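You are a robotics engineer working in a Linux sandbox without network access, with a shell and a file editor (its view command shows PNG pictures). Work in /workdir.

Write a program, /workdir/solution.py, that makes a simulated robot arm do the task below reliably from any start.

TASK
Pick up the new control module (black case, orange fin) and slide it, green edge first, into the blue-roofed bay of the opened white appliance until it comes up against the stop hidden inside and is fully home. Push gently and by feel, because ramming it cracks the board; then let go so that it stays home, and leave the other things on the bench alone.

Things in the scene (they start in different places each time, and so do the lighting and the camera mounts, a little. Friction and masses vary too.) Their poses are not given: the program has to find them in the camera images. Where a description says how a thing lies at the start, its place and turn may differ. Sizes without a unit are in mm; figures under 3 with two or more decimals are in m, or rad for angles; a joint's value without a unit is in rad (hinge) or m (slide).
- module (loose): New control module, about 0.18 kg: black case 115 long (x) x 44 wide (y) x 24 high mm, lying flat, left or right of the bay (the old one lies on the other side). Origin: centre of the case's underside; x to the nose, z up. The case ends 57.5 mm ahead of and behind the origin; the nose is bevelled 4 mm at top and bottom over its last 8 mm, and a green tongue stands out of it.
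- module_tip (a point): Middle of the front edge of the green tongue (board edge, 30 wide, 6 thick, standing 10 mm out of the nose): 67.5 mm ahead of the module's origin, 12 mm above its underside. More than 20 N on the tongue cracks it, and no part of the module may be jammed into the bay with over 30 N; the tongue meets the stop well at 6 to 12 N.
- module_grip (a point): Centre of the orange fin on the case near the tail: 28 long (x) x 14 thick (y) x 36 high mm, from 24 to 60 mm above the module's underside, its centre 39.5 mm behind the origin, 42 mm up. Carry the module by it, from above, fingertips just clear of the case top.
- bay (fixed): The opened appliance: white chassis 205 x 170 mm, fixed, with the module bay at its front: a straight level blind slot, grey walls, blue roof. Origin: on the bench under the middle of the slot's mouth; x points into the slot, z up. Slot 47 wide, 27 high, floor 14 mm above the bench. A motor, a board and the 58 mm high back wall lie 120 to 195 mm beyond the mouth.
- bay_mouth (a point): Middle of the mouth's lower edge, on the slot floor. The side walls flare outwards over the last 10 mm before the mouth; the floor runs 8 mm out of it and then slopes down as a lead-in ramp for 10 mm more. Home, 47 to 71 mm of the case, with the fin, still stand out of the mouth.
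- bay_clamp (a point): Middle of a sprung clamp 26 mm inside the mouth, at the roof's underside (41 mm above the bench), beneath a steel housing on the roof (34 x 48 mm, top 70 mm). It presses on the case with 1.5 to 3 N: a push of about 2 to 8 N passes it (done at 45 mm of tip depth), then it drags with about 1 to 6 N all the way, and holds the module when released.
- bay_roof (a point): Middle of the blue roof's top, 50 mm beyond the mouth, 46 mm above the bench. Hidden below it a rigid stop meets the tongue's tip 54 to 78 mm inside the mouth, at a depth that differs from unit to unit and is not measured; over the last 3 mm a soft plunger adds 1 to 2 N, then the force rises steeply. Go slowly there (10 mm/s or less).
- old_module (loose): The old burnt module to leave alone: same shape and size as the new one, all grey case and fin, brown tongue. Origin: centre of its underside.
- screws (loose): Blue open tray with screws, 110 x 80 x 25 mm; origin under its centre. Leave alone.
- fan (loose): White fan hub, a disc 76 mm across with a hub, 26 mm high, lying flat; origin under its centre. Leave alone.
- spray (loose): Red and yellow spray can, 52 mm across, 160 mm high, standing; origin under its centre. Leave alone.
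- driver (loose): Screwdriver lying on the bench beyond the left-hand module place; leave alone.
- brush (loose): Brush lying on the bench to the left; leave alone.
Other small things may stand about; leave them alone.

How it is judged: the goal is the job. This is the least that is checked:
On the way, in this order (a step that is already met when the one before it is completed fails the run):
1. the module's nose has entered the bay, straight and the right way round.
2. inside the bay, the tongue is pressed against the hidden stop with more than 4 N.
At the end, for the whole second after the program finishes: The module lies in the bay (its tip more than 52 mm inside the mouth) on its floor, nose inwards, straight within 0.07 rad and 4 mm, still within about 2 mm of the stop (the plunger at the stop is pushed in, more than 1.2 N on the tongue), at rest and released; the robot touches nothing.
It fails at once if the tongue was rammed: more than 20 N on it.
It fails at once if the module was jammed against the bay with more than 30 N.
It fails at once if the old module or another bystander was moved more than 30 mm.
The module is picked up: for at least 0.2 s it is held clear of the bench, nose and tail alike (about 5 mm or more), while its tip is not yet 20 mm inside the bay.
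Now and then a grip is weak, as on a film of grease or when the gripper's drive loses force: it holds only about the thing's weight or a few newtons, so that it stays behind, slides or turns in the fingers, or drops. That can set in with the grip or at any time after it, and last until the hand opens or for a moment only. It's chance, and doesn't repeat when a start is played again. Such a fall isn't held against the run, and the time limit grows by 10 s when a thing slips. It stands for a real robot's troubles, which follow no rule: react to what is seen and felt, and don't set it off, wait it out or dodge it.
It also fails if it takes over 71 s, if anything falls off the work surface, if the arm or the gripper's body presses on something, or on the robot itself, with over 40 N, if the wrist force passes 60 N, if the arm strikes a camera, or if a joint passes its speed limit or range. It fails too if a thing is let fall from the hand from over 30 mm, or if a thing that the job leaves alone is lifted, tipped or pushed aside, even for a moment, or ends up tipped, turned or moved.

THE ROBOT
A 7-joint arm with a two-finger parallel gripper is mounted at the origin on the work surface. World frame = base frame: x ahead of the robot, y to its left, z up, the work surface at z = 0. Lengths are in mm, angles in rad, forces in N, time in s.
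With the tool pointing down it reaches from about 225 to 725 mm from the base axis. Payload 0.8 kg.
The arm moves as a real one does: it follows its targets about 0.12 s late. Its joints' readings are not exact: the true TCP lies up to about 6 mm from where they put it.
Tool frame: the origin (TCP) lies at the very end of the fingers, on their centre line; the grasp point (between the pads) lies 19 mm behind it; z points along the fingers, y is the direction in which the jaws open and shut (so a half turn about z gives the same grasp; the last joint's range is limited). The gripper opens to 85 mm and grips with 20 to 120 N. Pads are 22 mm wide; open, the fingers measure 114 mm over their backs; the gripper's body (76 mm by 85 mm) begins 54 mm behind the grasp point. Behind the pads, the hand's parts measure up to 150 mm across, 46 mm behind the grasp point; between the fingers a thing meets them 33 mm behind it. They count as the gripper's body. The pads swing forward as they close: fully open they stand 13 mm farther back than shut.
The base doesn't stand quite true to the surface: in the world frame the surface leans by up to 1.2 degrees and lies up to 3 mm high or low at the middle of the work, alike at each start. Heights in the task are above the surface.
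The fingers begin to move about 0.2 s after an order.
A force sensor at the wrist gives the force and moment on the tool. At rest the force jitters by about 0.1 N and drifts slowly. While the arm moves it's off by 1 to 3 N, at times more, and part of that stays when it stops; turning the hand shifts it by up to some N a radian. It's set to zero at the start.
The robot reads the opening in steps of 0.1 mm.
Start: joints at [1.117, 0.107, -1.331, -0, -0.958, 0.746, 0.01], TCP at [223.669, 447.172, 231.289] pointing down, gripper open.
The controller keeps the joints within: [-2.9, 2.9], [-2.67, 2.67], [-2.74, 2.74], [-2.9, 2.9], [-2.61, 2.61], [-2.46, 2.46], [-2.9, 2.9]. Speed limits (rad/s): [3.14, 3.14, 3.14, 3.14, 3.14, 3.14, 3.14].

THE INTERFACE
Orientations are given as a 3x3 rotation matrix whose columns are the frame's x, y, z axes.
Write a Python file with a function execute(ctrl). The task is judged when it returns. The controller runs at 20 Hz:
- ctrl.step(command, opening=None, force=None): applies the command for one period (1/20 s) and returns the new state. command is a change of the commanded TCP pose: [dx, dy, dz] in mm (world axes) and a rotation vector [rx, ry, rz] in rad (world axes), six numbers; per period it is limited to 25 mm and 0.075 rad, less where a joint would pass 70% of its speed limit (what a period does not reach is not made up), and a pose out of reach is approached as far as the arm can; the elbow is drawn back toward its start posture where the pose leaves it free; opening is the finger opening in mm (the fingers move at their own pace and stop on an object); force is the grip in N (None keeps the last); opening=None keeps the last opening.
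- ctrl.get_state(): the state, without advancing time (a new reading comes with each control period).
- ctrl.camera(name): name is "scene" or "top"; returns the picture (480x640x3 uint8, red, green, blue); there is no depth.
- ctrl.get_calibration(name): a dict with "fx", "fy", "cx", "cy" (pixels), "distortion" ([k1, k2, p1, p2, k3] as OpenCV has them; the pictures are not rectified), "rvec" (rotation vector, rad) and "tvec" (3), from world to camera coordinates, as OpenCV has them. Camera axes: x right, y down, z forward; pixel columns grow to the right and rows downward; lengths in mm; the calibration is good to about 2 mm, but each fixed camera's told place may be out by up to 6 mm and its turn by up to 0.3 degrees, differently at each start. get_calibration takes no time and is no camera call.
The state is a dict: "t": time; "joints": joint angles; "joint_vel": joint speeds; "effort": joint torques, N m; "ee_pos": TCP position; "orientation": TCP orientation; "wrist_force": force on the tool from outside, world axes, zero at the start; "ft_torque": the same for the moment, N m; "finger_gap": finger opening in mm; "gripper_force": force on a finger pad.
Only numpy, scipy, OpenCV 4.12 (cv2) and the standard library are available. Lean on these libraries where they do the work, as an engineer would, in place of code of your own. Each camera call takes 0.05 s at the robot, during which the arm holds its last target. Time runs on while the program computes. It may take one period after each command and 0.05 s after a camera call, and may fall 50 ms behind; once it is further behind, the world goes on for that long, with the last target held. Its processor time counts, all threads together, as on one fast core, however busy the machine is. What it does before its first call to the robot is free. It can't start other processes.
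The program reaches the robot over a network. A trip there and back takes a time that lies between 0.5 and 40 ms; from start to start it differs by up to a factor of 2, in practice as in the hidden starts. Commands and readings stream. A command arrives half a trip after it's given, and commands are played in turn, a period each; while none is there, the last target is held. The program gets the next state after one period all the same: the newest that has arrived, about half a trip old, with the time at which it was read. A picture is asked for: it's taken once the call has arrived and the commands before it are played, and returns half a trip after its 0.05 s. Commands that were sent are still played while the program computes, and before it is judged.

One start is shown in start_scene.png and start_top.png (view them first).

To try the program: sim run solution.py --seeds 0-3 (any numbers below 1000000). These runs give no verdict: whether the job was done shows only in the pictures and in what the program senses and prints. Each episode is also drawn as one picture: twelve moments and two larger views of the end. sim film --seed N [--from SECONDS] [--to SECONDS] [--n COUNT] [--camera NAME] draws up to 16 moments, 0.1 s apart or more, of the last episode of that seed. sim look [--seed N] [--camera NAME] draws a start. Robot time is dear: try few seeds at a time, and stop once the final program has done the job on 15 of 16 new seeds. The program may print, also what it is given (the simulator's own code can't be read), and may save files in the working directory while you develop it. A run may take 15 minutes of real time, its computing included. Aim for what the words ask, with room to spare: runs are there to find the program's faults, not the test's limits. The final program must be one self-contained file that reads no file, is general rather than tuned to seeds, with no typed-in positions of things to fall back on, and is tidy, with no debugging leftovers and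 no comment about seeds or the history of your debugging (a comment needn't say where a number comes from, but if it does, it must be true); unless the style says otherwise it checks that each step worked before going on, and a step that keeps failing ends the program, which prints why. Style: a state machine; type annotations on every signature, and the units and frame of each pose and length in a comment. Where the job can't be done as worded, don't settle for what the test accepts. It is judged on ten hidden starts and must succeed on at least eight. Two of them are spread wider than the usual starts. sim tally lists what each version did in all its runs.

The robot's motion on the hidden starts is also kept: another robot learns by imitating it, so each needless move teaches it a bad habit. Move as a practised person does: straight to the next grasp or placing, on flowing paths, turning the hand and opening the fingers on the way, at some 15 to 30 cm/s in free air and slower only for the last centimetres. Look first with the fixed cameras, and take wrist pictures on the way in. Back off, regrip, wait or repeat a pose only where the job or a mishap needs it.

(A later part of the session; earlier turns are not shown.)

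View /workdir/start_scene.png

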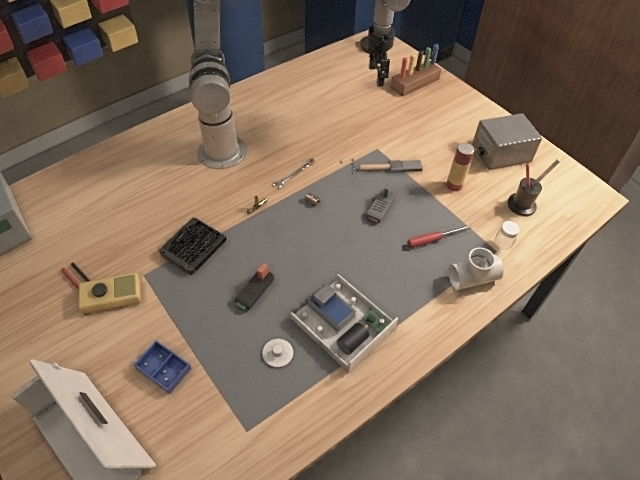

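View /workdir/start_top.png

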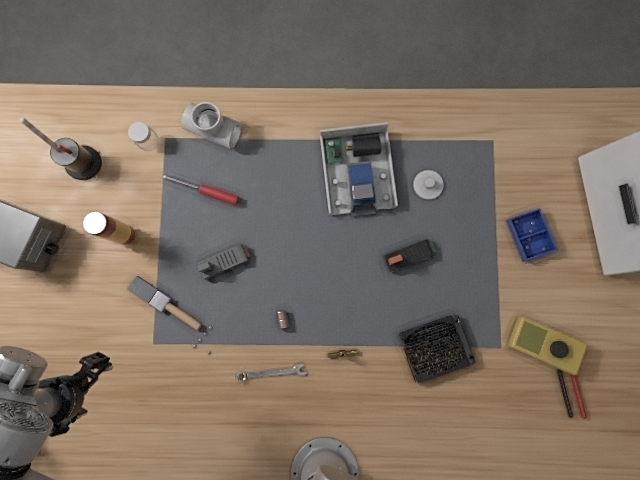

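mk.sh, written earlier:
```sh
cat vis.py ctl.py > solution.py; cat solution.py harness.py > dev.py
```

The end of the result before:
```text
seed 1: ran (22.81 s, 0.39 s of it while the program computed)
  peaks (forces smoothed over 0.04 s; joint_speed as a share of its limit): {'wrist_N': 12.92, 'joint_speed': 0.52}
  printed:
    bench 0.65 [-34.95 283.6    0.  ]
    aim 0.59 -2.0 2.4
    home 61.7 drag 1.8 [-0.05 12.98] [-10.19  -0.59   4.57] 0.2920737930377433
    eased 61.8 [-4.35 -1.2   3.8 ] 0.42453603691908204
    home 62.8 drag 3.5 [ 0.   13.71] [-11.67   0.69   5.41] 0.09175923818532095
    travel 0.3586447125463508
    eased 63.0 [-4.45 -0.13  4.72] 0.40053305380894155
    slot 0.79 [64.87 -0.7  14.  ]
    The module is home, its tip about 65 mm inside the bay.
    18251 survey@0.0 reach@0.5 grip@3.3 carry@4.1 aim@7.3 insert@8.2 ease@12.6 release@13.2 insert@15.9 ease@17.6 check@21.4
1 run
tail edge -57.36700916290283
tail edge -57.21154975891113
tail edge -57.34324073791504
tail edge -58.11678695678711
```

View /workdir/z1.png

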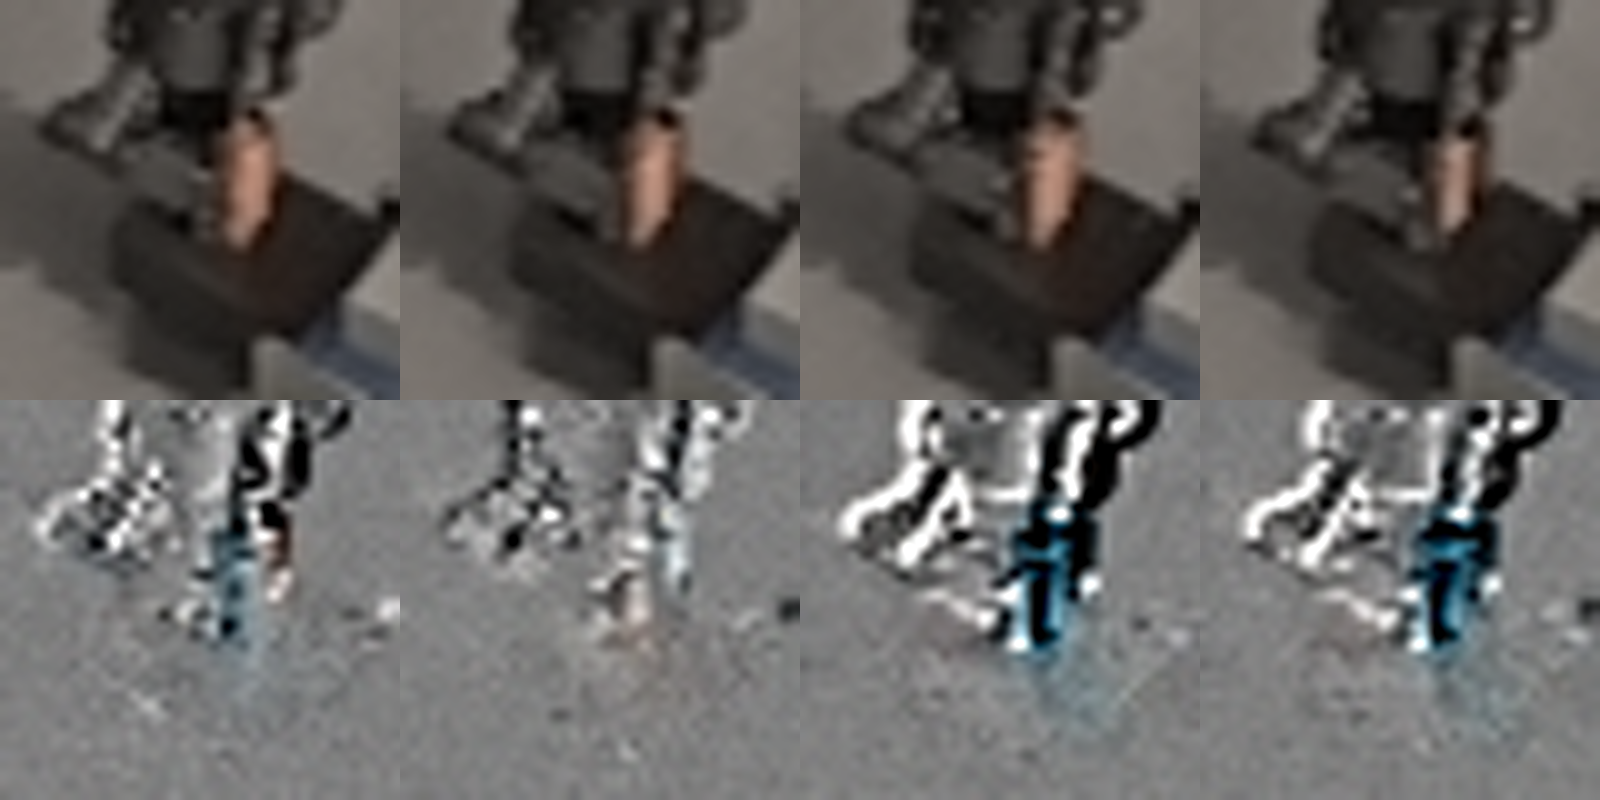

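```bash
cd /workdir; sed -i '/print("aim/d;/print("home/d;/print("eased/d;/print("bench/d;/print("slot/d' ctl.py; sh mk.sh; sed -i 's/range(3)/range(1)/; s/print(k,.*/print("KEY",k)/' grab.py; sim run grab.py --seeds 20-43 | grep KEY | awk '{print "mv data/g_"$2".pkl data/s"NR+19".pkl"}' | sh; python3 - <<'E'
exec(open("ts.py").read().split("for i in range(8)")[0])
from tv import draw
A=[]
for i in range(20,44):
    j=Job(C(pickle.load(open(f"data/s{i}.pkl","rb"))));R.clear()
    try:j.survey()
    except Failure as e:print(e)
    print(i,f(j.can)[:2],f(R[0][0]),"%.2f"%R[0][1],f(R[1][0])-f(R[0][0]),"%.2f"%R[1][1],f(j.module),"%.2f"%R[3][1],"turn %.2f r %.0f"%(wrist_turn(j.module@GRASP),np.hypot(*(j.module@GRASP)[:2,3])))
    A.append(draw(j.cameras["top"],MODULE,j.module,36,240))
cv2.imwrite("z1.png",np.vstack([np.hstack(A[i:i+8]) for i in(0,8,16)]))
E
cat solution.py | head -330
```

```bash
cd /workdir; tail -n +331 solution.py
```

View /workdir/z1.png

```text
20 [561. 437.] [519.98  49.85   0.87] 0.96 [ 7.12 -1.09 -0.3 ] 0.56 [ 555.22 -283.8   103.15] 0.59 turn 2.32 r 650
21 [557. 485.] [522.16 -51.91 -14.32] 0.84 [-4.3  -4.13  0.  ] 0.52 [ 494.58 -268.76  -50.63] 0.68 turn -0.41 r 527
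22 [529. 485.] [ 502.93 -118.95    5.01] 0.94 [-0.8   4.14  0.  ] 0.46 [561.22 340.04 -48.67] 0.53 turn -1.45 r 650
23 [525. 461.] [598.02 -77.23 -13.58] 0.95 [1.74 6.16 0.04] 0.51 [478.84 193.31  -0.77] 0.60 turn -0.43 r 480
24 [553. 477.] [521.48 -60.48   0.32] 0.92 [  8.   -11.95  -0.08] 0.55 [ 525.14 -262.94  -99.37] 0.65 turn -1.34 r 577
25 [517. 449.] [521.87 -59.82  -4.51] 0.81 [ 9.78 -4.51 -0.28] 0.54 [ 566.42 -363.74 -100.46] 0.51 turn -1.24 r 659
26 [569. 493.] [531.21  -6.8    7.06] 0.91 [10.44  1.66  0.28] 0.54 [568.38 334.17  86.86] 0.50 turn 1.04 r 638
27 [553. 489.] [532.77 -36.43  -6.08] 0.92 [3.81 2.93 0.  ] 0.55 [399.65 410.72 -94.06] 0.63 turn -2.48 r 604
28 [533. 477.] [531.05 105.47 -15.83] 0.91 [ 5.63 -1.19 -0.45] 0.48 [482.77 227.7   28.56] 0.53 turn 0.06 r 494
29 [585. 501.] [ 560.39 -106.49   -7.82] 0.94 [12.22 -6.42 -0.46] 0.55 [493.68 363.77 -66.48] 0.67 turn -1.86 r 623
30 [565. 445.] [505.46 104.16   3.37] 0.90 [12.51 -0.61 -0.27] 0.68 [ 521.91 -346.98 -117.23] 0.66 turn -1.52 r 624
31 [533. 485.] [672.3  -33.53  -0.95] 0.89 [-8.64 -3.34  0.06] 0.45 [603.75 316.53 121.36] 0.48 turn 1.69 r 685
32 [537. 497.] [571.39 -28.27  -6.02] 0.86 [ -0.94 -11.79   0.  ] 0.45 [ 573.24 -225.42 -161.59] 0.70 turn -2.48 r 647
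33 [549. 481.] [655.08  73.31  -8.4 ] 0.97 [ 3.38 -0.87 -0.29] 0.47 [503.29 328.09  58.79] 0.45 turn 0.48 r 565
34 [493. 465.] [495.03  46.19   5.27] 0.85 [ 3.17  2.19 -0.07] 0.46 [ 495.75 -340.82   40.2 ] 0.58 turn 1.37 r 592
35 [537. 477.] [596.57 -97.51  15.61] 0.80 [ 3.41 -8.42 -0.46] 0.59 [ 482.73 -258.8   108.47] 0.60 turn 2.43 r 577
36 [525. 457.] [517.5  -97.    -3.35] 0.92 [ 4.88  5.34 -0.32] 0.56 [392.17 333.01 168.91] 0.56 turn 2.30 r 540
37 [557. 517.] [565.91 -88.42   7.2 ] 0.91 [ 6.72 -0.03 -0.53] 0.46 [ 443.84 -356.18   50.06] 0.73 turn 1.62 r 570
38 [505. 453.] [623.61 -65.21   4.32] 0.91 [ -2.59 -12.8    0.02] 0.67 [426.05 284.69 140.1 ] 0.58 turn 1.93 r 525
39 [569. 437.] [604.7   67.15  -6.55] 0.95 [11.13  0.7  -0.18] 0.44 [ 387.06 -293.42 -167.35] 0.62 turn -2.33 r 512
40 [537. 453.] [570.11  70.9  -14.91] 0.82 [13.17 13.7  -0.13] 0.49 [ 473.65 -374.29 -119.85] 0.56 turn -1.49 r 599
41 [489. 533.] [598.45 -17.19  11.3 ] 0.65 [ 7.2  -1.78 -0.25] 0.43 [400.24 313.64  -0.13] 0.48 turn -0.72 r 478
42 [529. 489.] [629.48 -75.3    6.67] 0.86 [ 3.33 -1.23 -0.06] 0.66 [ 529.43 -321.02  -88.33] 0.57 turn -1.05 r 599
43 [549. 469.] [583.78 -60.25  11.71] 0.94 [ 4.27  3.86 -0.04] 0.48 [ 485.09 -282.57  -87.41] 0.67 turn -1.06 r 541
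"""Pick up the new control module and slide it home into the appliance's bay.

Conventions: lengths in mm, angles in rad, forces in N, moments in N m, times in s.
The bench frame is the world (robot base) frame, levelled onto the work surface.
A Pose is a 4x4 matrix from a thing's own frame to the bench frame, unless noted.
Module and bay frames are those of the task. The hand frame has its origin at the TCP,
x along the tool's x and z up the fingers, so it is parallel to a module it holds.
"""
from __future__ import annotations

import itertools
from dataclasses import dataclass
from enum import Enum, auto
from typing import Any, Callable, Sequence

import cv2
import numpy as np
from scipy.interpolate import BPoly
from scipy.ndimage import convolve1d, map_coordinates
from scipy.optimize import differential_evolution
from scipy.spatial import ConvexHull
from scipy.spatial.transform import Rotation

Array = np.ndarray
Pose = np.ndarray
Span = tuple[float, float]
Score = Callable[[Array], Array]  # rates each of a stack of poses

cv2.setNumThreads(1)


# ---------------------------------------------------------------- geometry

def pose(xyz: Sequence[float] = (0, 0, 0), yaw: float = 0.0, pitch: float = 0.0) -> Pose:
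    """Frame at xyz (mm) in its parent frame, turned by yaw, then pitched nose-down (rad)."""
    cy, sy, cp, sp = np.cos(yaw), np.sin(yaw), np.cos(pitch), np.sin(pitch)
    return np.array([[cy * cp, -sy, cy * sp, xyz[0]], [sy * cp, cy, sy * sp, xyz[1]],
                     [-sp, 0, cp, xyz[2]], [0, 0, 0, 1]], float)


def nudge(change: Array) -> Pose:
    """Frame shifted by change[:3] (mm) and turned by the rotation vector change[3:] (rad)."""
    frame = pose(change[:3])
    frame[:3, :3] = cv2.Rodrigues(np.asarray(change[3:], float))[0]
    return frame


def apply(frame: Pose, points: Array) -> Array:
    """Points (mm) of a frame, expressed in its parent frame."""
    return points @ frame[:3, :3].T + frame[:3, 3]


def relative(reference: Pose, frame: Pose) -> Pose:
    """A bench-frame pose expressed in the frame `reference`."""
    return np.linalg.solve(reference, frame)


def yaw_of(frame: Pose) -> float:
    return float(np.arctan2(frame[1, 0], frame[0, 0]))


def pitch_of(frame: Pose) -> float:
    return float(-np.arcsin(frame[2, 0]))


def wrap(angle: float) -> float:
    return (angle + np.pi) % (2 * np.pi) - np.pi


def box(x: Span, y: Span, z: Span) -> Array:
    """Corners of a box (mm, in the frame of the thing it belongs to)."""
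    return np.array(list(itertools.product(x, y, z)), float)


def grid(x: Sequence[float], y: Sequence[float], z: Sequence[float]) -> Array:
    """All combinations of the coordinates, as points (mm)."""
    return np.stack(np.meshgrid(x, y, z), axis=-1).reshape(-1, 3).astype(float)


class Shape:
    """A thing made of convex parts, with its edges cut into short pieces (mm, own frame)."""

    def __init__(self, parts: Sequence[Array], blockers: Sequence[Array] = (),
                 piece: float = 12.0, creases: bool = False) -> None:
        """Blockers only hide edges. Without creases, only the parts' outlines are looked for."""
        self.faces = [ConvexHull(corners).equations for corners in (*parts, *blockers)]
        self.creases = creases
        pieces, flanks = [], []
        for corners in parts:
            planes = np.unique(ConvexHull(corners).equations.round(6), axis=0)
            on_plane = np.abs(corners @ planes[:, :3].T + planes[:, 3]) < 1e-2
            for i, j in itertools.combinations(range(len(corners)), 2):
                length, shared = np.linalg.norm(corners[j] - corners[i]), on_plane[i] & on_plane[j]
                if shared.sum() == 2 and length >= 9:
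                    count = max(1, round(length / piece))
                    share = np.linspace(2 / length, 1 - 2 / length, 5 * count).reshape(count, 5, 1)
                    pieces.extend(corners[i] + share * (corners[j] - corners[i]))
                    flanks.extend([planes[shared]] * count)
        self.pieces, self.flanks = np.array(pieces), np.array(flanks)

    def edges_seen_from(self, eye: Array) -> Array:
        """The edge pieces that show to the eye (all mm, own frame)."""
        on_outline = (self.flanks @ np.r_[eye, 1] > 0).sum(axis=1) == 1
        return self.pieces[(on_outline | self.creases) & ~self.hides(self.pieces[:, 2], eye)]

    def hides(self, points: Array, eye: Array) -> Array:
        """Which points the shape hides from the eye (all mm, own frame)."""
        hidden = np.zeros(len(points), bool)
        for planes in self.faces:
            height = points @ planes[:, :3].T + planes[:, 3] + 0.1
            rate = (eye - points) @ planes[:, :3].T + 1e-9
            crossing = -height / rate
            enters = np.where(rate < 0, crossing, 0).max(axis=1)
            leaves = np.where(rate > 0, crossing, 1).min(axis=1)
            hidden |= enters < leaves
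        return hidden


# The bench frame in the world frame (mm, rad): how the robot's base stands to the surface,
# measured by touching the bench with the fingertips.
BENCH = nudge(np.array([0, 0, 5.0, -0.009, 0.0033, 0]))

# Shapes in their own frames, mm.
MODULE = Shape([
    np.vstack([box((-57.5, 49.5), (-22, 22), (0, 24)), box((57.5, 57.5), (-22, 22), (4, 20))[:4]]),  # case
    box((57.5, 67.5), (-15, 15), (9, 15)),  # tongue
    box((-53.5, -25.5), (-7, 7), (24, 60)),  # fin
])
BAY = Shape([
    box((9, 43), (-24, 24), (46, 70)),  # clamp housing
    box((-10, 191), (81, 85), (0, 30)),  # left wall
    box((-10, 191), (-85, -81), (0, 30)),  # right wall
    box((191, 195), (-85, 85), (0, 58)),  # back wall
], blockers=[
    box((0, 104), (-28, 28), (0, 46)),  # slot
    box((122, 170), (-62, 10), (0, 46)),  # motor
    box((-11, 196), (-86, 86), (-1, 3)),  # base plate, whose edges are lost in shadows
], piece=20.0, creases=True)

# Shapes that may stand in a camera's way, with their poses.
Covers = Sequence[tuple[Shape, Pose]]

# Spots of known colour: (colour, weight, points in the thing's frame, mm).
Marks = Sequence[tuple[str, float, Array]]
MODULE_MARKS: Marks = [
    ("orange", 0.35, grid((-52, -27), (-5.5, 5.5), (27, 43, 59))),
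    ("green", 0.25, grid((61, 65), (-12, 0, 12), [14])),
    ("dark", 0.40, grid((-5, 12, 29, 46), (-20, 20), (3, 22))),
]
HELD_MARKS: Marks = [("orange", 0.35, grid([-26], (-5.5, 5.5), (27, 38, 50))), *MODULE_MARKS[1:]]
SLOTTED_MARKS: Marks = [MODULE_MARKS[0], ("dark", 0.15, grid((-54, -36, -18), [-20], (3, 22)))]
BAY_MARKS: Marks = [
    ("blue", 0.4, grid((62, 78, 95), (-20, 20), [46])),
    ("white", 0.25, grid((5, 40, 75, 110, 145), (-83, 83), [30])),
    ("white", 0.15, grid([193], (-70, -25, 25, 70), [58])),
    ("green", 0.1, grid((126, 145), [68], [20])),
    ("dark", 0.1, grid([146], (-50, -5), [40])),
]
CAN_MARKS: Marks = [  # on the side of the spray can that faces the cameras
    ("red", 0.4, grid([5], [-25], (122, 140))),
    ("yellow", 0.3, grid([5], [-25], (50, 85))),
    ("red", 0.3, grid([5], [-25], [10])),
]


# ---------------------------------------------------------------- vision

class Camera:
    """A fixed camera and its latest picture."""

    def __init__(self, calibration: dict[str, Any]) -> None:
        self.focal = np.array([calibration["fx"], calibration["fy"]])  # px
        self.principal = np.array([calibration["cx"], calibration["cy"]])  # px
        self.distortion = np.asarray(calibration["distortion"], float)
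        self.pose = np.linalg.inv(nudge(np.r_[calibration["tvec"], calibration["rvec"]]) @ BENCH)  # bench frame
        self.picture = np.zeros((1, 1, 3), np.float32)
        self.grey = 1.0  # brightness of the bench mat

    def show(self, picture: Array) -> None:
        self.picture = picture.astype(np.float32)
        self.grey = float(np.median(self.sample(self.project(WORK_AREA[::41])).mean(axis=-1)))

    def project(self, points: Array) -> Array:
        """Pixels of points (bench frame, mm)."""
        local = (points - self.pose[:3, 3]) @ self.pose[:3, :3]
        x, y = local[..., 0] / local[..., 2], local[..., 1] / local[..., 2]
        k1, k2, p1, p2, k3 = self.distortion
        r2 = x * x + y * y
        scale = 1 + r2 * (k1 + r2 * (k2 + r2 * k3)) + 2 * (p1 * y + p2 * x)
        return np.stack([x * scale + p2 * r2, y * scale + p1 * r2], axis=-1) * self.focal + self.principal

    def sample(self, pixels: Array) -> Array:
        """Interpolated red, green and blue at the given pixels."""
        flat = pixels.reshape(-1, 2).astype(np.float32)
        grid = np.resize(flat, (len(flat) // 1024 + 1, 1024, 2))  # remap limits the side lengths
        colours = cv2.remap(self.picture, grid, None, cv2.INTER_CUBIC, borderMode=cv2.BORDER_REPLICATE)
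        return colours.reshape(-1, 3)[:len(flat)].reshape(*pixels.shape[:-1], 3)

    def likeness(self, colour: str, points: Array) -> Array:
        """How much the picture shows a colour at points (bench frame, mm), from 0 to 1."""
        rgb = np.maximum(self.sample(self.project(points)), 8)
        red, blue = np.log(rgb[..., 0] / rgb[..., 1]), np.log(rgb[..., 2] / rgb[..., 1])
        light = np.log(rgb[..., 1] / self.grey)
        if colour == "orange":
            margins = [(red - 0.2) / 0.15, (0.8 - red) / 0.2, (-0.1 - blue) / 0.15]
        elif colour == "green":
            margins = [(-0.05 - red) / 0.15, (0.08 - blue) / 0.12]
        elif colour == "blue":
            margins = [(blue - 0.12) / 0.2]
        elif colour == "red":
            margins = [(red - 0.28) / 0.15]
        elif colour == "yellow":
            margins = [(-0.25 - blue) / 0.15, (0.35 - red) / 0.1]
        elif colour == "white":
            margins = [(light - 0.1) / 0.35, (0.18 - red) / 0.08]
        else:
            margins = [(-0.08 - light) / 0.3, (0.3 - abs(red)) / 0.15, (0.35 - abs(blue)) / 0.15]
        return np.clip(np.min(margins, axis=0), 0, 1)


# The part of the bench within the arm's reach where things are looked for (bench frame, mm).
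WORK_AREA = grid(np.arange(230, 800, 4), np.arange(-560, 561, 4), [0])


def placed(poses: Array, points: Array) -> Array:
    """A thing's points (own frame, mm) in the bench frame, for each of many poses."""
    return points @ poses[:, :3, :3].transpose(0, 2, 1) + poses[:, None, :3, 3]


def colour_score(cameras: Sequence[Camera], marks: Marks) -> Score:
    """Rates poses of a thing by how well its colours fit the pictures, from 0 to 1."""
    def score(poses: Array) -> Array:
        fits = [np.mean([camera.likeness(colour, placed(poses, points)) for camera in cameras], axis=(0, 2))
                for colour, _, points in marks]
        return np.average(fits, axis=0, weights=[weight for _, weight, _ in marks])
    return score


def edge_score(camera: Camera, shape: Shape, guess: Pose, covers: Covers) -> Score:
    """Rates poses near the guess by the steps in colour under the shape's visible edges, from 0 to 1."""
    pieces = shape.edges_seen_from(relative(guess, camera.pose)[:3, 3])
    for cover, where in covers:
        middles = apply(relative(where, guess), pieces[:, 2])
        pieces = pieces[~cover.hides(middles, relative(where, camera.pose)[:3, 3])]
    if not len(pieces):
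        return lambda poses: np.zeros(len(poses))
    pixels = camera.project(apply(guess, pieces))
    along = pixels[:, -1] - pixels[:, 0]
    length = np.linalg.norm(along, axis=1)
    normal = along[:, ::-1] * (1, -1) / length[:, None]
    offsets = np.arange(-8.5, 8.51, 0.25)  # px across each piece
    profile = camera.sample(pixels[:, :, None] + offsets[:, None] * normal[:, None, None]).mean(axis=1)
    profile += 1.5 * (profile - profile.mean(axis=-1, keepdims=True))  # hue counts more than shade
    step = np.linalg.norm(profile[:, 4:] - profile[:, :-4], axis=-1)
    strength = step / (step + 40)

    def score(poses: Array) -> Array:
        across = ((camera.project(placed(poses, pieces[:, 2])) - pixels[:, 2]) * normal).sum(axis=-1)
        lookup = np.broadcast_arrays(np.arange(len(pieces)), (across + 8) / 0.25)
        return np.average(map_coordinates(strength, lookup, order=1), axis=1, weights=length)
    return score


def best_of(score: Score, poses: Array) -> tuple[Pose, float]:
    """The pose that rates highest, and its rating."""
    ratings = score(poses)
    return poses[np.argmax(ratings)], float(ratings.max())


def best_near(score: Score, guess: Pose, spread: Sequence[float], pivot: Pose = pose()) -> Pose:
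    """The pose that rates highest within `spread` of the guess.

    The spread is along (mm) and about (rad) the axes of `pivot`, a frame in the thing's own.
    """
    free = np.flatnonzero(spread)

    def poses(values: Array) -> Array:
        change = np.zeros((len(values), 6))
        change[:, free] = values
        frames = np.tile(np.eye(4), (len(values), 1, 1))
        frames[:, :3, 3], frames[:, :3, :3] = change[:, :3], Rotation.from_rotvec(change[:, 3:]).as_matrix()
        return guess @ pivot @ frames @ np.linalg.inv(pivot)

    best = differential_evolution(lambda values: -score(poses(values.T)), [(-spread[i], spread[i]) for i in free],
                                  x0=np.zeros(len(free)), maxiter=25, popsize=25, tol=0.003,
                                  vectorized=True, updating="deferred", polish=False, seed=0)
    return poses(best.x[None])[0]


def search_bench(cameras: Sequence[Camera], marks: Marks, keep: int, yaws: Array) -> Pose:
    """Rough pose of a thing on the bench: each yaw (rad) at the `keep` places richest in its first colour."""
    colour, _, points = marks[0]
    anchor = points.mean(axis=0)
    spots = WORK_AREA + (0, 0, anchor[2])
    likeness = np.sum([camera.likeness(colour, spots) for camera in cameras], axis=0)
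    spots = spots[np.argsort(-likeness)[:keep]]
    poses = np.tile([pose(yaw=yaw) @ pose(-anchor) for yaw in yaws], (len(spots), 1, 1, 1))
    poses[..., :3, 3] += spots[:, None]
    return best_of(colour_score(cameras, marks), poses.reshape(-1, 4, 4))[0]


def fit(cameras: Sequence[Camera], shape: Shape, marks: Marks, guess: Pose, spread: Sequence[float],
        covers: Covers = (), pivot: Pose = pose()) -> tuple[Pose, float]:
    """The pose near the guess at which edges and colours fit best, and how well its colours do (0 to 1)."""
    colours = colour_score(cameras, marks)
    edges = [edge_score(camera, shape, guess, covers) for camera in cameras]
    found = best_near(lambda poses: 0.4 * colours(poses) + np.mean([edge(poses) for edge in edges], axis=0),
                      guess, spread, pivot)
    return found, float(colours(found[None])[0])


# ---------------------------------------------------------------- motion

PERIOD = 0.05  # s
START = relative(BENCH, pose((223.669, 447.172, 231.289), 1.107))  # the hand's first target
TRAVEL_SPEED = 280.0  # mm/s
TURN_SPEED = 1.3  # rad/s
WRIST_RANGE = 2.8  # rad the hand may be turned either way from the direction the arm points in
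GRIP_FORCE, LIGHT_GRIP = 45.0, 20.0  # N
SENSOR = np.array([0.0, 0.0, 172.0])  # where moments are measured, hand frame, mm
FLIP = np.diag([1.0, -1.0, -1.0])  # tool axes to hand axes


class Arm:
    """The arm and its senses, in the bench frame."""

    def __init__(self, ctrl: Any) -> None:
        self.ctrl = ctrl
        self.state = ctrl.get_state()
        self.target = START  # commanded hand pose
```

```text
        self.squeeze = LIGHT_GRIP  # commanded grip, N

    @property
    def hand(self) -> Pose:
        """The hand's pose as the joints read it."""
        world = pose(self.state["ee_pos"])
        world[:3, :3] = self.state["orientation"] @ FLIP
        return relative(BENCH, world)

    @property
    def wrench(self) -> Array:
        """Rows of force (N) and moment about the sensor (N m) in bench axes, sensor offset included."""
        return np.array([self.state["wrist_force"], self.state["ft_torque"]]) @ BENCH[:3, :3]

    @property
    def gap(self) -> float:
        """Finger opening (mm)."""
        return float(self.state["finger_gap"])

    def step(self, target: Pose, opening: float | None = None) -> None:
        """Command a hand pose, and perhaps a finger opening (mm), for one period."""
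        old, new = BENCH @ self.target, BENCH @ target
        turn = Rotation.from_matrix(new[:3, :3] @ old[:3, :3].T).as_rotvec()
        self.state = self.ctrl.step(np.r_[new[:3, 3] - old[:3, 3], turn], opening, self.squeeze)
        self.target = target

    def follow(self, path: Sequence[Pose], opening: float | None = None,
               stop: Callable[[], bool] = lambda: False) -> bool:
        """Play hand poses, a period each. False if `stop` ended the move early."""
        for target in path:
            self.step(target, opening)
            if stop():
                return False
        return True

    def guard(self, limit: float) -> Callable[[], bool]:
        """A test for the force having changed by more than `limit` (N) from what it is now."""
        before = self.wrench[0]
        return lambda: bool(np.linalg.norm(self.wrench[0] - before) > limit)

    def relax(self) -> None:
        """Stop pressing on whatever holds the hand back. A wider gap to the target is only a fast move's lag."""
        if np.linalg.norm((self.hand - self.target)[:3, 3]) < 20 and abs(yaw_of(relative(self.hand, self.target))) < 0.04:
            self.follow([self.hand] * 3)

    def catch_up(self, within: float) -> None:
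        """In free air, let the lagging arm come to `within` mm of its target.

        If it stays well short, the controller has cut some commands, and they are made up for.
        """
        for _ in range(10):
            short = relative(self.target, self.hand)
            if np.linalg.norm(short[:3, 3]) < within and abs(yaw_of(short)) < 0.02:
                return
            self.step(self.target)
        if np.linalg.norm(short[:3, 3]) > 3 or abs(yaw_of(short)) > 0.02:
            goal, self.target = self.target, self.hand
            self.follow(timed(curve(self.target, goal)) + [goal] * 3, stop=self.guard(8.0))


def wrist_turn(hand: Pose) -> float:
    """The hand's turn (rad) from the direction the arm points in."""
    return wrap(yaw_of(hand) - np.arctan2(hand[1, 3], hand[0, 3]))


def curve(start: Pose, goal: Pose, pulls: Sequence[Array] = (), turning: Span = (0.0, 1.0)) -> Array:
    """Rows of x, y, z (mm), yaw, pitch and roll (rad) of the hand in the bench frame.

    The way is a Bezier curve drawn towards the `pulls` (bench frame, mm). The hand turns
    during the share `turning` of it, the way round that the wrist allows.
    """
    share = np.linspace(0, 1, 100)
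    way = BPoly(np.array([start[:3, 3], *pulls, goal[:3, 3]])[:, None], [0, 1])(share)
    first, last = (np.r_[wrist_turn(end), Rotation.from_matrix(end[:3, :3]).as_euler("ZYX")[1:]]
                   for end in (start, goal))
    angles = first + np.interp(share, turning, (0, 1))[:, None] * (last - first)
    angles[:, 0] += np.arctan2(way[:, 1], way[:, 0])
    return np.hstack([way, angles])


def timed(rows: Array, speed: float = TRAVEL_SPEED, landing: float = 60.0) -> list[Pose]:
    """Hand poses, one a period, along a curve: at `speed`, slowing to `landing` at its end (mm/s)."""
    steps = np.diff(rows, axis=0)
    lengths = np.linalg.norm(steps[:, :3], axis=1)
    gone = np.cumsum(lengths)
    speeds = np.minimum(speed, np.minimum(90 + 5 * gone, landing + 4 * (gone[-1] - gone)))
    times = np.r_[0, np.cumsum(np.maximum(lengths / speeds, np.linalg.norm(steps[:, 3:], axis=1) / TURN_SPEED) + 1e-6)]
    ticks = np.arange(-2 * PERIOD, times[-1] + 4 * PERIOD, PERIOD)
    samples = np.column_stack([np.interp(ticks, times, column) for column in rows.T])
    poses = []
    for row in convolve1d(samples, np.hanning(9) / np.hanning(9).sum(), axis=0, mode="nearest"):
        poses.append(nudge(np.r_[row[:3], Rotation.from_euler("ZYX", row[3:]).as_rotvec()]))
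    return poses


# ---------------------------------------------------------------- the job

OPENING = 46.0  # mm
CLEAR_HEIGHT = 118.0  # mm above the bench, where the hand no longer hides the fin from the scene camera
FIN_THICKNESS = 14.0  # mm
FIN_GAP = (10.0, 17.0)  # mm between fingers that hold the fin
GRASP = pose((-39.5, 0, 29))  # the hand in the module's frame: fingertips 5 mm above the case
TIP = pose((67.5, 0, 0))  # module frame: under the tongue's edge, level with the underside
THROAT = pose((15, 0, 26))  # bay frame: the point about which the module is let rock as it goes in
CHASSIS_MIDDLE, CHASSIS_HALF = np.array([92.5, 0, 0]), np.array([102.5, 85, 70])  # its extent, bay frame, mm
MODULE_LOAD = np.array([[0, 0, -1.8], [0, 0.07, 0]])  # its weight (N) and moment (N m), hand axes
UP = np.array([0.0, 0.0, 1.0])
# Outlines for keeping clear of things (hand frame, mm).
HAND_OUTLINE = np.vstack([grid((-12, 12), (-38, 38), [0]), grid((-20, 20), (-68, -35, 35, 68), [55]),
                          grid((-40, 40), (-25, 0, 25), [73])])
LOAD_OUTLINE = np.vstack([HAND_OUTLINE, grid((-18, 15, 45, 75, 107), (-22, 22), [-29])])
# What the shut hand hides from the cameras (hand frame, mm).
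HAND = Shape([box((-14, 14), (6, 25), (-3, 50)), box((-14, 14), (-25, -6), (-3, 50)),
              box((-24, 24), (-50, 50), (36, 75)), box((-24, 24), (-70, 70), (60, 120)),
              box((-42, 42), (-46, 46), (70, 300))])

# Places of the TIP frame in the bay's frame, mm.
LOOK = np.array([-27.0, 0.0, 25.0])  # where the held module is looked at before it goes in
ENTRY = np.array([-6.0, 0.0, 14.7])  # lined up, just above the floor's level and still touching nothing
FLOOR = 14.0
SLOWING = (36.0, 44.0)  # depths over which the push slows down for the stop
FELT_HOME = (46.0, 87.0)  # where the hand may meet the stop, allowing for how the module sits in it
SEEN_HOME = 50.0  # the least depth at which a module that is home may appear to the camera

SLIDE_SPEED, SEAT_SPEED = 30.0, 9.0  # mm/s
SEAT_FORCE = 7.5  # N on the tongue at which the push ends; the arm's lag adds about 1 N
HOLD_FORCE = 3.0  # N of push that is kept up until the fingers open
RESTING = (1.0, 3.0)  # N with which the bay bears up a module that rests on its floor
JAM_FORCE = 14.0  # N
PUSH_LIMITS = (20, 30, 45, 46), (10, 14, 14, 18)  # by depth (mm), N: at the mouth, the clamp and the stop
# How far the hand gives, per N of push: it sinks (mm) and pitches nose-down (rad).
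SINK, DIP = 0.3, 0.0022
MISHAPS = 5


class State(Enum):
    SURVEY = auto()
    REACH = auto()
    GRIP = auto()
    CARRY = auto()
    AIM = auto()
    INSERT = auto()
    EASE = auto()
    RELEASE = auto()
    CHECK = auto()
    BACK_OUT = auto()
    SET_DOWN = auto()
    FIND_AGAIN = auto()
    DONE = auto()


class Failure(Exception):
    """The job can't go on; the message says why."""


def beyond(value: float, low: float, high: float) -> float:
    """How far a value lies outside a band, signed."""
    return float(value - np.clip(value, low, high))


def resting_in_slot(depth: float) -> Pose:
    """The released module in the bay's frame, with its tip at `depth` (mm).

    Short of the clamp it rocks back over the ramp, until the tail meets the bench or the nose the roof.
    """
    rocked = np.interp(depth, (-16, -8, 10, 28, 38, 44), (0.0, 0.05, 0.13, 0.157, 0.1, 0.0))  # rad
    tail_height = np.interp(depth, (28, 38, 44), (0.0, 6.0, FLOOR))  # mm
    return pose((depth - 125, 0, tail_height), pitch=-rocked) @ pose((57.5, 0, 0))


class Job:
    """The state machine. Each state is a method that returns the next state."""

    def __init__(self, ctrl: Any) -> None:
        self.ctrl = ctrl
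        self.arm = Arm(ctrl)
        self.cameras = {name: Camera(ctrl.get_calibration(name)) for name in ("top", "scene")}
        self.bay = self.module = self.can = pose()  # bench frame; set by the survey
        self.held = np.linalg.inv(GRASP)  # the module in the hand's frame
        self.tare = np.zeros((2, 3))  # the wrench read with the module hanging free
        self.tip = pose()  # where the module's TIP frame is being slid to, bay frame
        self.push = 0.0  # smoothed force along the slot, N
        self.in_slot = False  # the module to be gripped already lies in the bay's mouth
        self.sight_doubted = False  # the fingers have not found the fin where it was last seen
        self.fin_span = 0.0  # opening (mm) from which the closing jaws may bear on the fin
        self.stop_depth: float | None = None  # depth of the tip (bay frame, mm) at which the stop was felt
        self.mishaps = 0

    def run(self) -> None:
        state = State.SURVEY
        while state is not State.DONE:
            state = getattr(self, state.name.lower())()

    def mishap(self, what: str, remedy: State) -> State:
        """Report a step that failed and go to its remedy, unless steps keep failing."""
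        self.mishaps += 1
        if self.mishaps > MISHAPS:
            raise Failure(f"{what}, after {MISHAPS} earlier mishaps")
        print(f"{self.arm.state['t']:.1f} s: {what}.")
        return remedy

    def look(self, *names: str) -> list[Camera]:
        for name in names:
            self.cameras[name].show(self.ctrl.camera(name))
        return [self.cameras[name] for name in names]

    def fin_lost(self) -> bool:
        return not FIN_GAP[0] < self.arm.gap < FIN_GAP[1]

    def grip_failing(self) -> bool:
        return self.fin_lost() or self.arm.state["gripper_force"] < 0.7 * self.arm.squeeze

    def move_held(self, path: Sequence[Pose], limit: float) -> bool:
        """Move with the module in hand. False if the grip failed or the force changed by over `limit` (N)."""
        touched = self.arm.guard(limit)
        return self.arm.follow(path, stop=lambda: touched() or self.grip_failing())

    def hand_for(self, tip: Pose) -> Pose:
        """The hand pose that puts the held module's TIP frame at `tip` (bay frame)."""
        return self.bay @ tip @ np.linalg.inv(self.held @ TIP)

    def tip_for(self, hand: Pose) -> Pose:
        """The held module's TIP frame (bay frame) at a hand pose."""
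        return relative(self.bay, hand @ self.held @ TIP)

    def depth(self) -> float:
        """How far the held module's tip is inside the mouth (mm), going by the joints."""
        return float(self.tip_for(self.arm.hand)[0, 3])

    def contact(self) -> tuple[Array, float]:
        """The bay's force on the module (N, bay axes) and its nose-down moment about the slot's throat (N m)."""
        force, moment = (self.arm.wrench - self.tare) @ self.bay[:3, :3]
        lever = (apply(relative(self.bay, self.arm.hand), SENSOR) - THROAT[:3, 3]) / 1000
        return force, float((moment + np.cross(lever, force))[1])

    def slide(self, speed: float, sinking: float = 0.0) -> None:
        """Move the module inwards and down (mm/s, bay axes) for a period, yielding sideways, up and in pitch."""
        force, moment = self.contact()
        self.push += 0.5 * (-force[0] - self.push)
        if speed > 0:
            speed *= np.interp(abs(moment), (0.4, 0.8), (1.0, 0.2))  # leave it time to rock free if it binds
        support = RESTING if self.depth() > SLOWING[1] else (-2.0, 2.0)  # N
        velocity = np.array([speed, 2.0 * beyond(force[1], -0.8, 0.8), 0.7 * beyond(force[2], *support) - sinking])
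        rocking = THROAT @ pose(pitch=PERIOD * 0.04 * beyond(moment, -0.15, 0.15)) @ np.linalg.inv(THROAT)
        self.tip = pose(PERIOD * velocity) @ rocking @ self.tip
        self.arm.step(self.hand_for(self.tip) @ pose((0, 0, SINK * self.push), pitch=-DIP * self.push))

    def clearance(self, rows: Array, outline: Array) -> Array:
        """Gaps (mm) from the outline (hand frame) to the appliance and to the can along a curve."""
        points = np.array([apply(pose(row[:3], row[3]), outline) for row in rows])
        in_bay, from_can = apply(np.linalg.inv(self.bay), points), points - self.can[:3, 3]
        to_bay = (np.abs(in_bay - CHASSIS_MIDDLE) - CHASSIS_HALF).max(axis=-1)
        to_can = np.maximum(np.linalg.norm(from_can[..., :2], axis=-1) - 36, from_can[..., 2] - 165)
        return np.column_stack([to_bay.min(axis=1), to_can.min(axis=1)])

    def route(self, goal: Pose, leave: Array, arrive: Array, outline: Array, turn_from: float) -> list[Pose]:
        """The most direct path to a hand pose that keeps the outline clear of tall things.

        leave, arrive: offsets (bench axes, mm) towards which it sets out and from which it comes in.
        """
        start = self.arm.target
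        first, last = start[:3, 3] + leave, goal[:3, 3] + arrive
        detours = sorted(grid((0, -60, -130, -220), (0, -80, 80, -160, 160), [0]), key=np.linalg.norm)
        tried = []
        for detour, turning in itertools.product(detours, ((turn_from, 0.88), (turn_from, 0.6), (0.4, 0.92))):
            rows = curve(start, goal, [first, first, (first + last) / 2 + detour, last, last], turning)
            gaps = self.clearance(rows, outline)
            shortfall = (np.minimum(25, gaps[[0, -1]].min(axis=0) - 3) - gaps).max()
            tried.append((shortfall, rows))
            if shortfall <= 0:
                break
        return timed(min(tried, key=lambda option: option[0])[1])

    def seen_tip(self) -> Array:
        """Where the module's tip was last seen (bay frame, mm)."""
        return relative(self.bay, self.module @ TIP)[:3, 3]

    def find_on_bench(self, cameras: Sequence[Camera], enough: float) -> bool:
        """Look for the module lying flat, clear of the appliance. True if its colours fit well enough."""
        rough = search_bench(cameras, MODULE_MARKS, 800 // len(cameras) ** 2, np.radians(np.arange(0, 360, 6)))
        rough, _ = fit(cameras, MODULE, MODULE_MARKS, rough, (8, 8, 0, 0, 0, 0.3), pivot=GRASP)
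        self.module, score = fit(cameras, MODULE, MODULE_MARKS, rough, (5, 5, 0, 0, 0, 0.15), pivot=GRASP)
        self.in_slot = False
        outline = apply(relative(self.bay, self.module), MODULE.pieces[:, 2])
        on_chassis = np.any(np.all(np.abs(outline - CHASSIS_MIDDLE) < CHASSIS_HALF - 3, axis=1))
        return score > enough and not on_chassis

    def find_in_slot(self, cameras: Sequence[Camera]) -> bool:
        """Look for the module with its nose on the ramp or in the slot."""
        rests = self.bay @ np.array([resting_in_slot(depth) for depth in np.arange(-60, FELT_HOME[1])])
        self.module, _ = best_of(colour_score(cameras, SLOTTED_MARKS), rests)
        play = np.interp(self.seen_tip()[0], (10, 40), (1.0, 0.2))
        self.module, score = fit(cameras, MODULE, SLOTTED_MARKS, self.module, (6, 8 * play, 0, 0, 0, 0.15 * play),
                                 [(BAY, self.bay)], TIP)
        self.in_slot = score > 0.45 and self.seen_tip()[0] > -16
        return self.in_slot

    def survey(self) -> State:
        """Find the bay in each camera, make the cameras agree on it, and find the can and the module."""
        top, scene = cameras = self.look("top", "scene")
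        rough = search_bench([top], BAY_MARKS, 900, np.radians(np.arange(-90, 91, 4)))
        from_top, score = fit([top], BAY, BAY_MARKS, rough, (8, 8, 0, 0, 0, 0.08), pivot=pose(CHASSIS_MIDDLE))
        if score < 0.5:
            raise Failure("the appliance is not to be seen")
        rough = best_near(colour_score([scene], BAY_MARKS), from_top, (25, 25, 0, 0, 0, 0))
        from_scene, _ = fit([scene], BAY, BAY_MARKS, rough, (8, 8, 0, 0, 0, 0.03), pivot=pose(CHASSIS_MIDDLE))
        apart = relative(from_top, from_scene)
        self.bay = from_top @ pose(0.4 * apart[:3, 3], 0.4 * yaw_of(apart))
        for camera, seen in ((top, from_top), (scene, from_scene)):
            camera.pose = self.bay @ relative(seen, camera.pose)
        self.can = search_bench(cameras, CAN_MARKS, 1500, np.zeros(1))
        if not self.find_on_bench(cameras, 0.35):
            raise Failure("the new module is not to be seen")
        return State.REACH

    def reach(self) -> State:
        """Bring the open fingers down on either side of the fin."""
        arm = self.arm
        goal = self.module @ GRASP
        # What the wrist can't turn, the closing jaws turn the module by.
        skew = beyond(wrist_turn(goal), -WRIST_RANGE, WRIST_RANGE)
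        goal = goal @ pose(yaw=-skew)
        self.fin_span = 22 + 25 * abs(skew)
        drop = min(110.0, arm.target[2, 3] - goal[2, 3])  # mm
        arm.squeeze = LIGHT_GRIP
        path = self.route(goal, 0 * UP, drop * UP, HAND_OUTLINE, 0.1)
        self.sight_doubted = True
        if not (arm.follow(path[:-10], OPENING, arm.guard(12.0)) and arm.follow(path[-10:], OPENING, arm.guard(6.0))):
            return self.mishap("the hand met something on its way to the fin", State.RELEASE)
        arm.catch_up(2.5)
        return State.GRIP

    def grip(self) -> State:
        """Close the jaws softly, so that they straighten the module without a jolt, then tighten them."""
        arm = self.arm
        wrenches = []
        for opening in np.r_[np.arange(OPENING - 7, self.fin_span + 4, -7), np.arange(self.fin_span + 4, 11, -2.5)]:
            arm.step(arm.target, opening)
            wrenches.append(arm.wrench)
        arm.follow([arm.target] * 8, 0.0, lambda: not self.grip_failing())
        if self.fin_lost():
            return self.mishap("the fingers missed the fin", State.RELEASE)
        self.held, self.sight_doubted = np.linalg.inv(GRASP), False
        if self.in_slot:
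            self.tare = np.mean(wrenches[2:5], axis=0) + MODULE_LOAD @ arm.target[:3, :3].T
            level = self.hand_for(pose((self.tip_for(arm.target)[0, 3], 0, ENTRY[2])))
            self.move_held(timed(curve(arm.target, level), SLIDE_SPEED), 10.0)
            if self.grip_failing():
                return self.mishap("the module slipped while it was being levelled", State.RELEASE)
        for arm.squeeze in np.linspace(LIGHT_GRIP, GRIP_FORCE, 3)[1:]:
            arm.step(arm.target)
        if arm.follow([arm.target] * 6, stop=lambda: not self.grip_failing()):
            return self.mishap("the grip did not tighten", State.RELEASE)
        return State.INSERT if self.in_slot else State.CARRY

    def carry(self) -> State:
        """Lift the module and swing it, low over the bench, to the front of the bay."""
        path = self.route(self.hand_for(pose(LOOK)), 55 * UP, 25 * UP - 25 * self.bay[:3, 0], LOAD_OUTLINE, 0.17)
        descent = max(len(path) - 16, 12)  # the period from which it comes down in front of the bay
        if not (self.move_held(path[:descent], 12.0) and self.move_held(path[descent:], 6.0)):
            return self.mishap("the module slipped in the fingers or touched something", State.SET_DOWN)
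        self.arm.catch_up(1.2)
        return State.AIM

    def aim(self) -> State:
        """See where the held module is, in the same picture as the bay, and line it up with the slot."""
        arm = self.arm
        cameras = self.look("scene")
        hand = arm.hand
        expected = hand @ self.held
        seen, score = fit(cameras, MODULE, HELD_MARKS, expected, (20, 16, 0, 0, 0, 0), [(HAND, hand), (BAY, self.bay)])
        along, across, _ = relative(expected, seen)[:3, 3]
        if score < 0.22:
            return self.mishap("the module does not sit right in the fingers", State.SET_DOWN)
        # The jaws centre the fin, so a sideways offset is the cameras' error, and the bay shares it.
        self.held = self.held @ pose((along, 0, 0))
        correction = pose(-across * self.bay[:3, 1])
        self.bay = correction @ self.bay
        for camera in self.cameras.values():
            camera.pose = correction @ camera.pose

        start, wrenches, touched = self.tip_for(arm.target)[:3, 3], [], arm.guard(3.0)
        for share in np.linspace(0, 1, 17)[1:]:
            eased = share * share * (3 - 2 * share)
            arm.step(self.hand_for(pose(start + (ENTRY - start) * (share, eased, eased))))
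            wrenches.append(arm.wrench)
            if touched() or self.grip_failing():
                return self.mishap("the module sags in the fingers", State.BACK_OUT)
        self.tare = np.median(wrenches, axis=0)
        return State.INSERT

    def insert(self) -> State:
        """Slide the module in, past the clamp, until the push rises steeply at the stop."""
        self.tip, self.push = self.tip_for(self.arm.target), 0.0
        depths, pushes, blocked = [], [], 0
        for _ in range(round(15 / PERIOD)):
            depth = self.depth()
            depths.append(depth)
            pushes.append(self.push)
            if self.grip_failing() or depth > FELT_HOME[1]:
                return self.mishap("the fingers slid on the fin", State.RELEASE)
            # The drag (N) is what the push was just before the plunger's 3 mm.
            drag = np.interp(depth - 4, np.maximum.accumulate(depths), pushes, left=3.5)
            if depth > FELT_HOME[0] and self.push > np.clip(drag, 2, 7) + SEAT_FORCE:
                self.stop_depth = depth
                return State.EASE
            limit = np.interp(depth, *PUSH_LIMITS)
            blocked = blocked + 1 if self.push > limit - 2.5 else 0
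            if blocked * PERIOD > 1.0 or np.linalg.norm(self.contact()[0][1:]) > JAM_FORCE:
                break
            self.slide(min(np.interp(depth, SLOWING, (SLIDE_SPEED, SEAT_SPEED)), 3 * (limit - self.push)))
        return self.mishap("the module jammed short of the stop", State.BACK_OUT)

    def ease(self) -> State:
        """Ease the push and rest the module on the floor, still on the stop, so that letting go won't jolt it."""
        for _ in range(round(1.5 / PERIOD)):
            force, _ = self.contact()
            excess = -force[0] - HOLD_FORCE  # N
            if (excess < 1.5 and force[2] > RESTING[0]) or self.grip_failing():
                break
            speed = min(-4.5 * excess, SEAT_SPEED)  # mm/s
            self.slide(speed, sinking=1.0 - 0.25 * min(speed, 0))  # the hand rises as the arm unbends
        if self.depth() < self.stop_depth - 0.8:
            self.stop_depth = None
            return self.mishap("the module came off the stop", State.INSERT)
        return State.RELEASE

    def release(self) -> State:
        """Open the fingers and rise clear of the fin."""
        arm = self.arm
        if self.stop_depth is None:
            arm.relax()
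        else:  # Lean lightly on the stop while the grip fades: freed at once, the module rebounds.
            leaning = arm.hand @ pose((0.5, 0, 0))
            for opening in np.arange(FIN_THICKNESS - 0.5, FIN_THICKNESS + 0.15, 0.05):
                arm.step(leaning, opening)
        if arm.follow([arm.target] * 20, OPENING, lambda: arm.gap > 22):
            raise Failure("the fingers don't open")
        above = pose(np.r_[arm.target[:2, 3], CLEAR_HEIGHT], yaw_of(arm.target))
        arm.follow(timed(curve(arm.target, above), landing=TRAVEL_SPEED))
        return State.FIND_AGAIN if self.stop_depth is None else State.CHECK

    def check(self) -> State:
        """See that the released module has stayed in the slot, about as deep as the stop was felt."""
        if self.find_in_slot(self.look("scene")) and self.seen_tip()[0] > max(SEEN_HOME, self.stop_depth - 9):
            print(f"The module is home, its tip about {self.seen_tip()[0]:.0f} mm inside the bay.")
            return State.DONE
        self.stop_depth = None
        return self.mishap("the module is not home after all", State.FIND_AGAIN)

    def back_out(self) -> State:
        """Draw the module straight back until it is clear of the ramp."""
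        arm = self.arm
        arm.relax()
        tip = self.tip_for(arm.target)
        clear = self.hand_for(pose((LOOK[0] - 8 - tip[0, 3], 0, 0)) @ tip)
        if not arm.follow(timed(curve(arm.target, clear), 40.0), stop=arm.guard(JAM_FORCE)):
            return self.mishap("the module is stuck in the slot", State.RELEASE)
        return State.SET_DOWN

    def set_down(self) -> State:
        """Lower the module onto the bench in a light grip, which lets it settle flat."""
        arm = self.arm
        arm.squeeze = LIGHT_GRIP
        down = pose(np.r_[arm.target[:2, 3], GRASP[2, 3] + 2], yaw_of(arm.target))
        pressing = arm.guard(7.0)
        arm.follow(timed(curve(arm.target, down), 40.0, 15.0), stop=lambda: pressing() or self.fin_lost())
        return State.RELEASE

    def find_again(self) -> State:
        """Find where the module has come to lie, drawing the arm out of the cameras' way if need be."""
        arm = self.arm
        if not self.sight_doubted:
            cameras = self.look("scene")
            if self.find_in_slot(cameras) or self.find_on_bench(cameras, 0.5):
                return State.REACH
        aside = pose(yaw=np.arctan2(arm.target[1, 3], arm.target[0, 3]) + 0.5) @ pose((290, 0, 200), wrist_turn(arm.target))
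        arm.follow(self.route(aside, 60 * UP, 0 * UP, HAND_OUTLINE, 0.1))
        cameras = self.look("top", "scene")
        if self.find_in_slot(cameras) or self.find_on_bench(cameras, 0.4):
            return State.REACH
        raise Failure("the module is neither flat on the bench nor in the slot")


def execute(ctrl: Any) -> None:
    try:
        Job(ctrl).run()
    except Failure as failure:
        print(f"Stopped: {failure}.")
```

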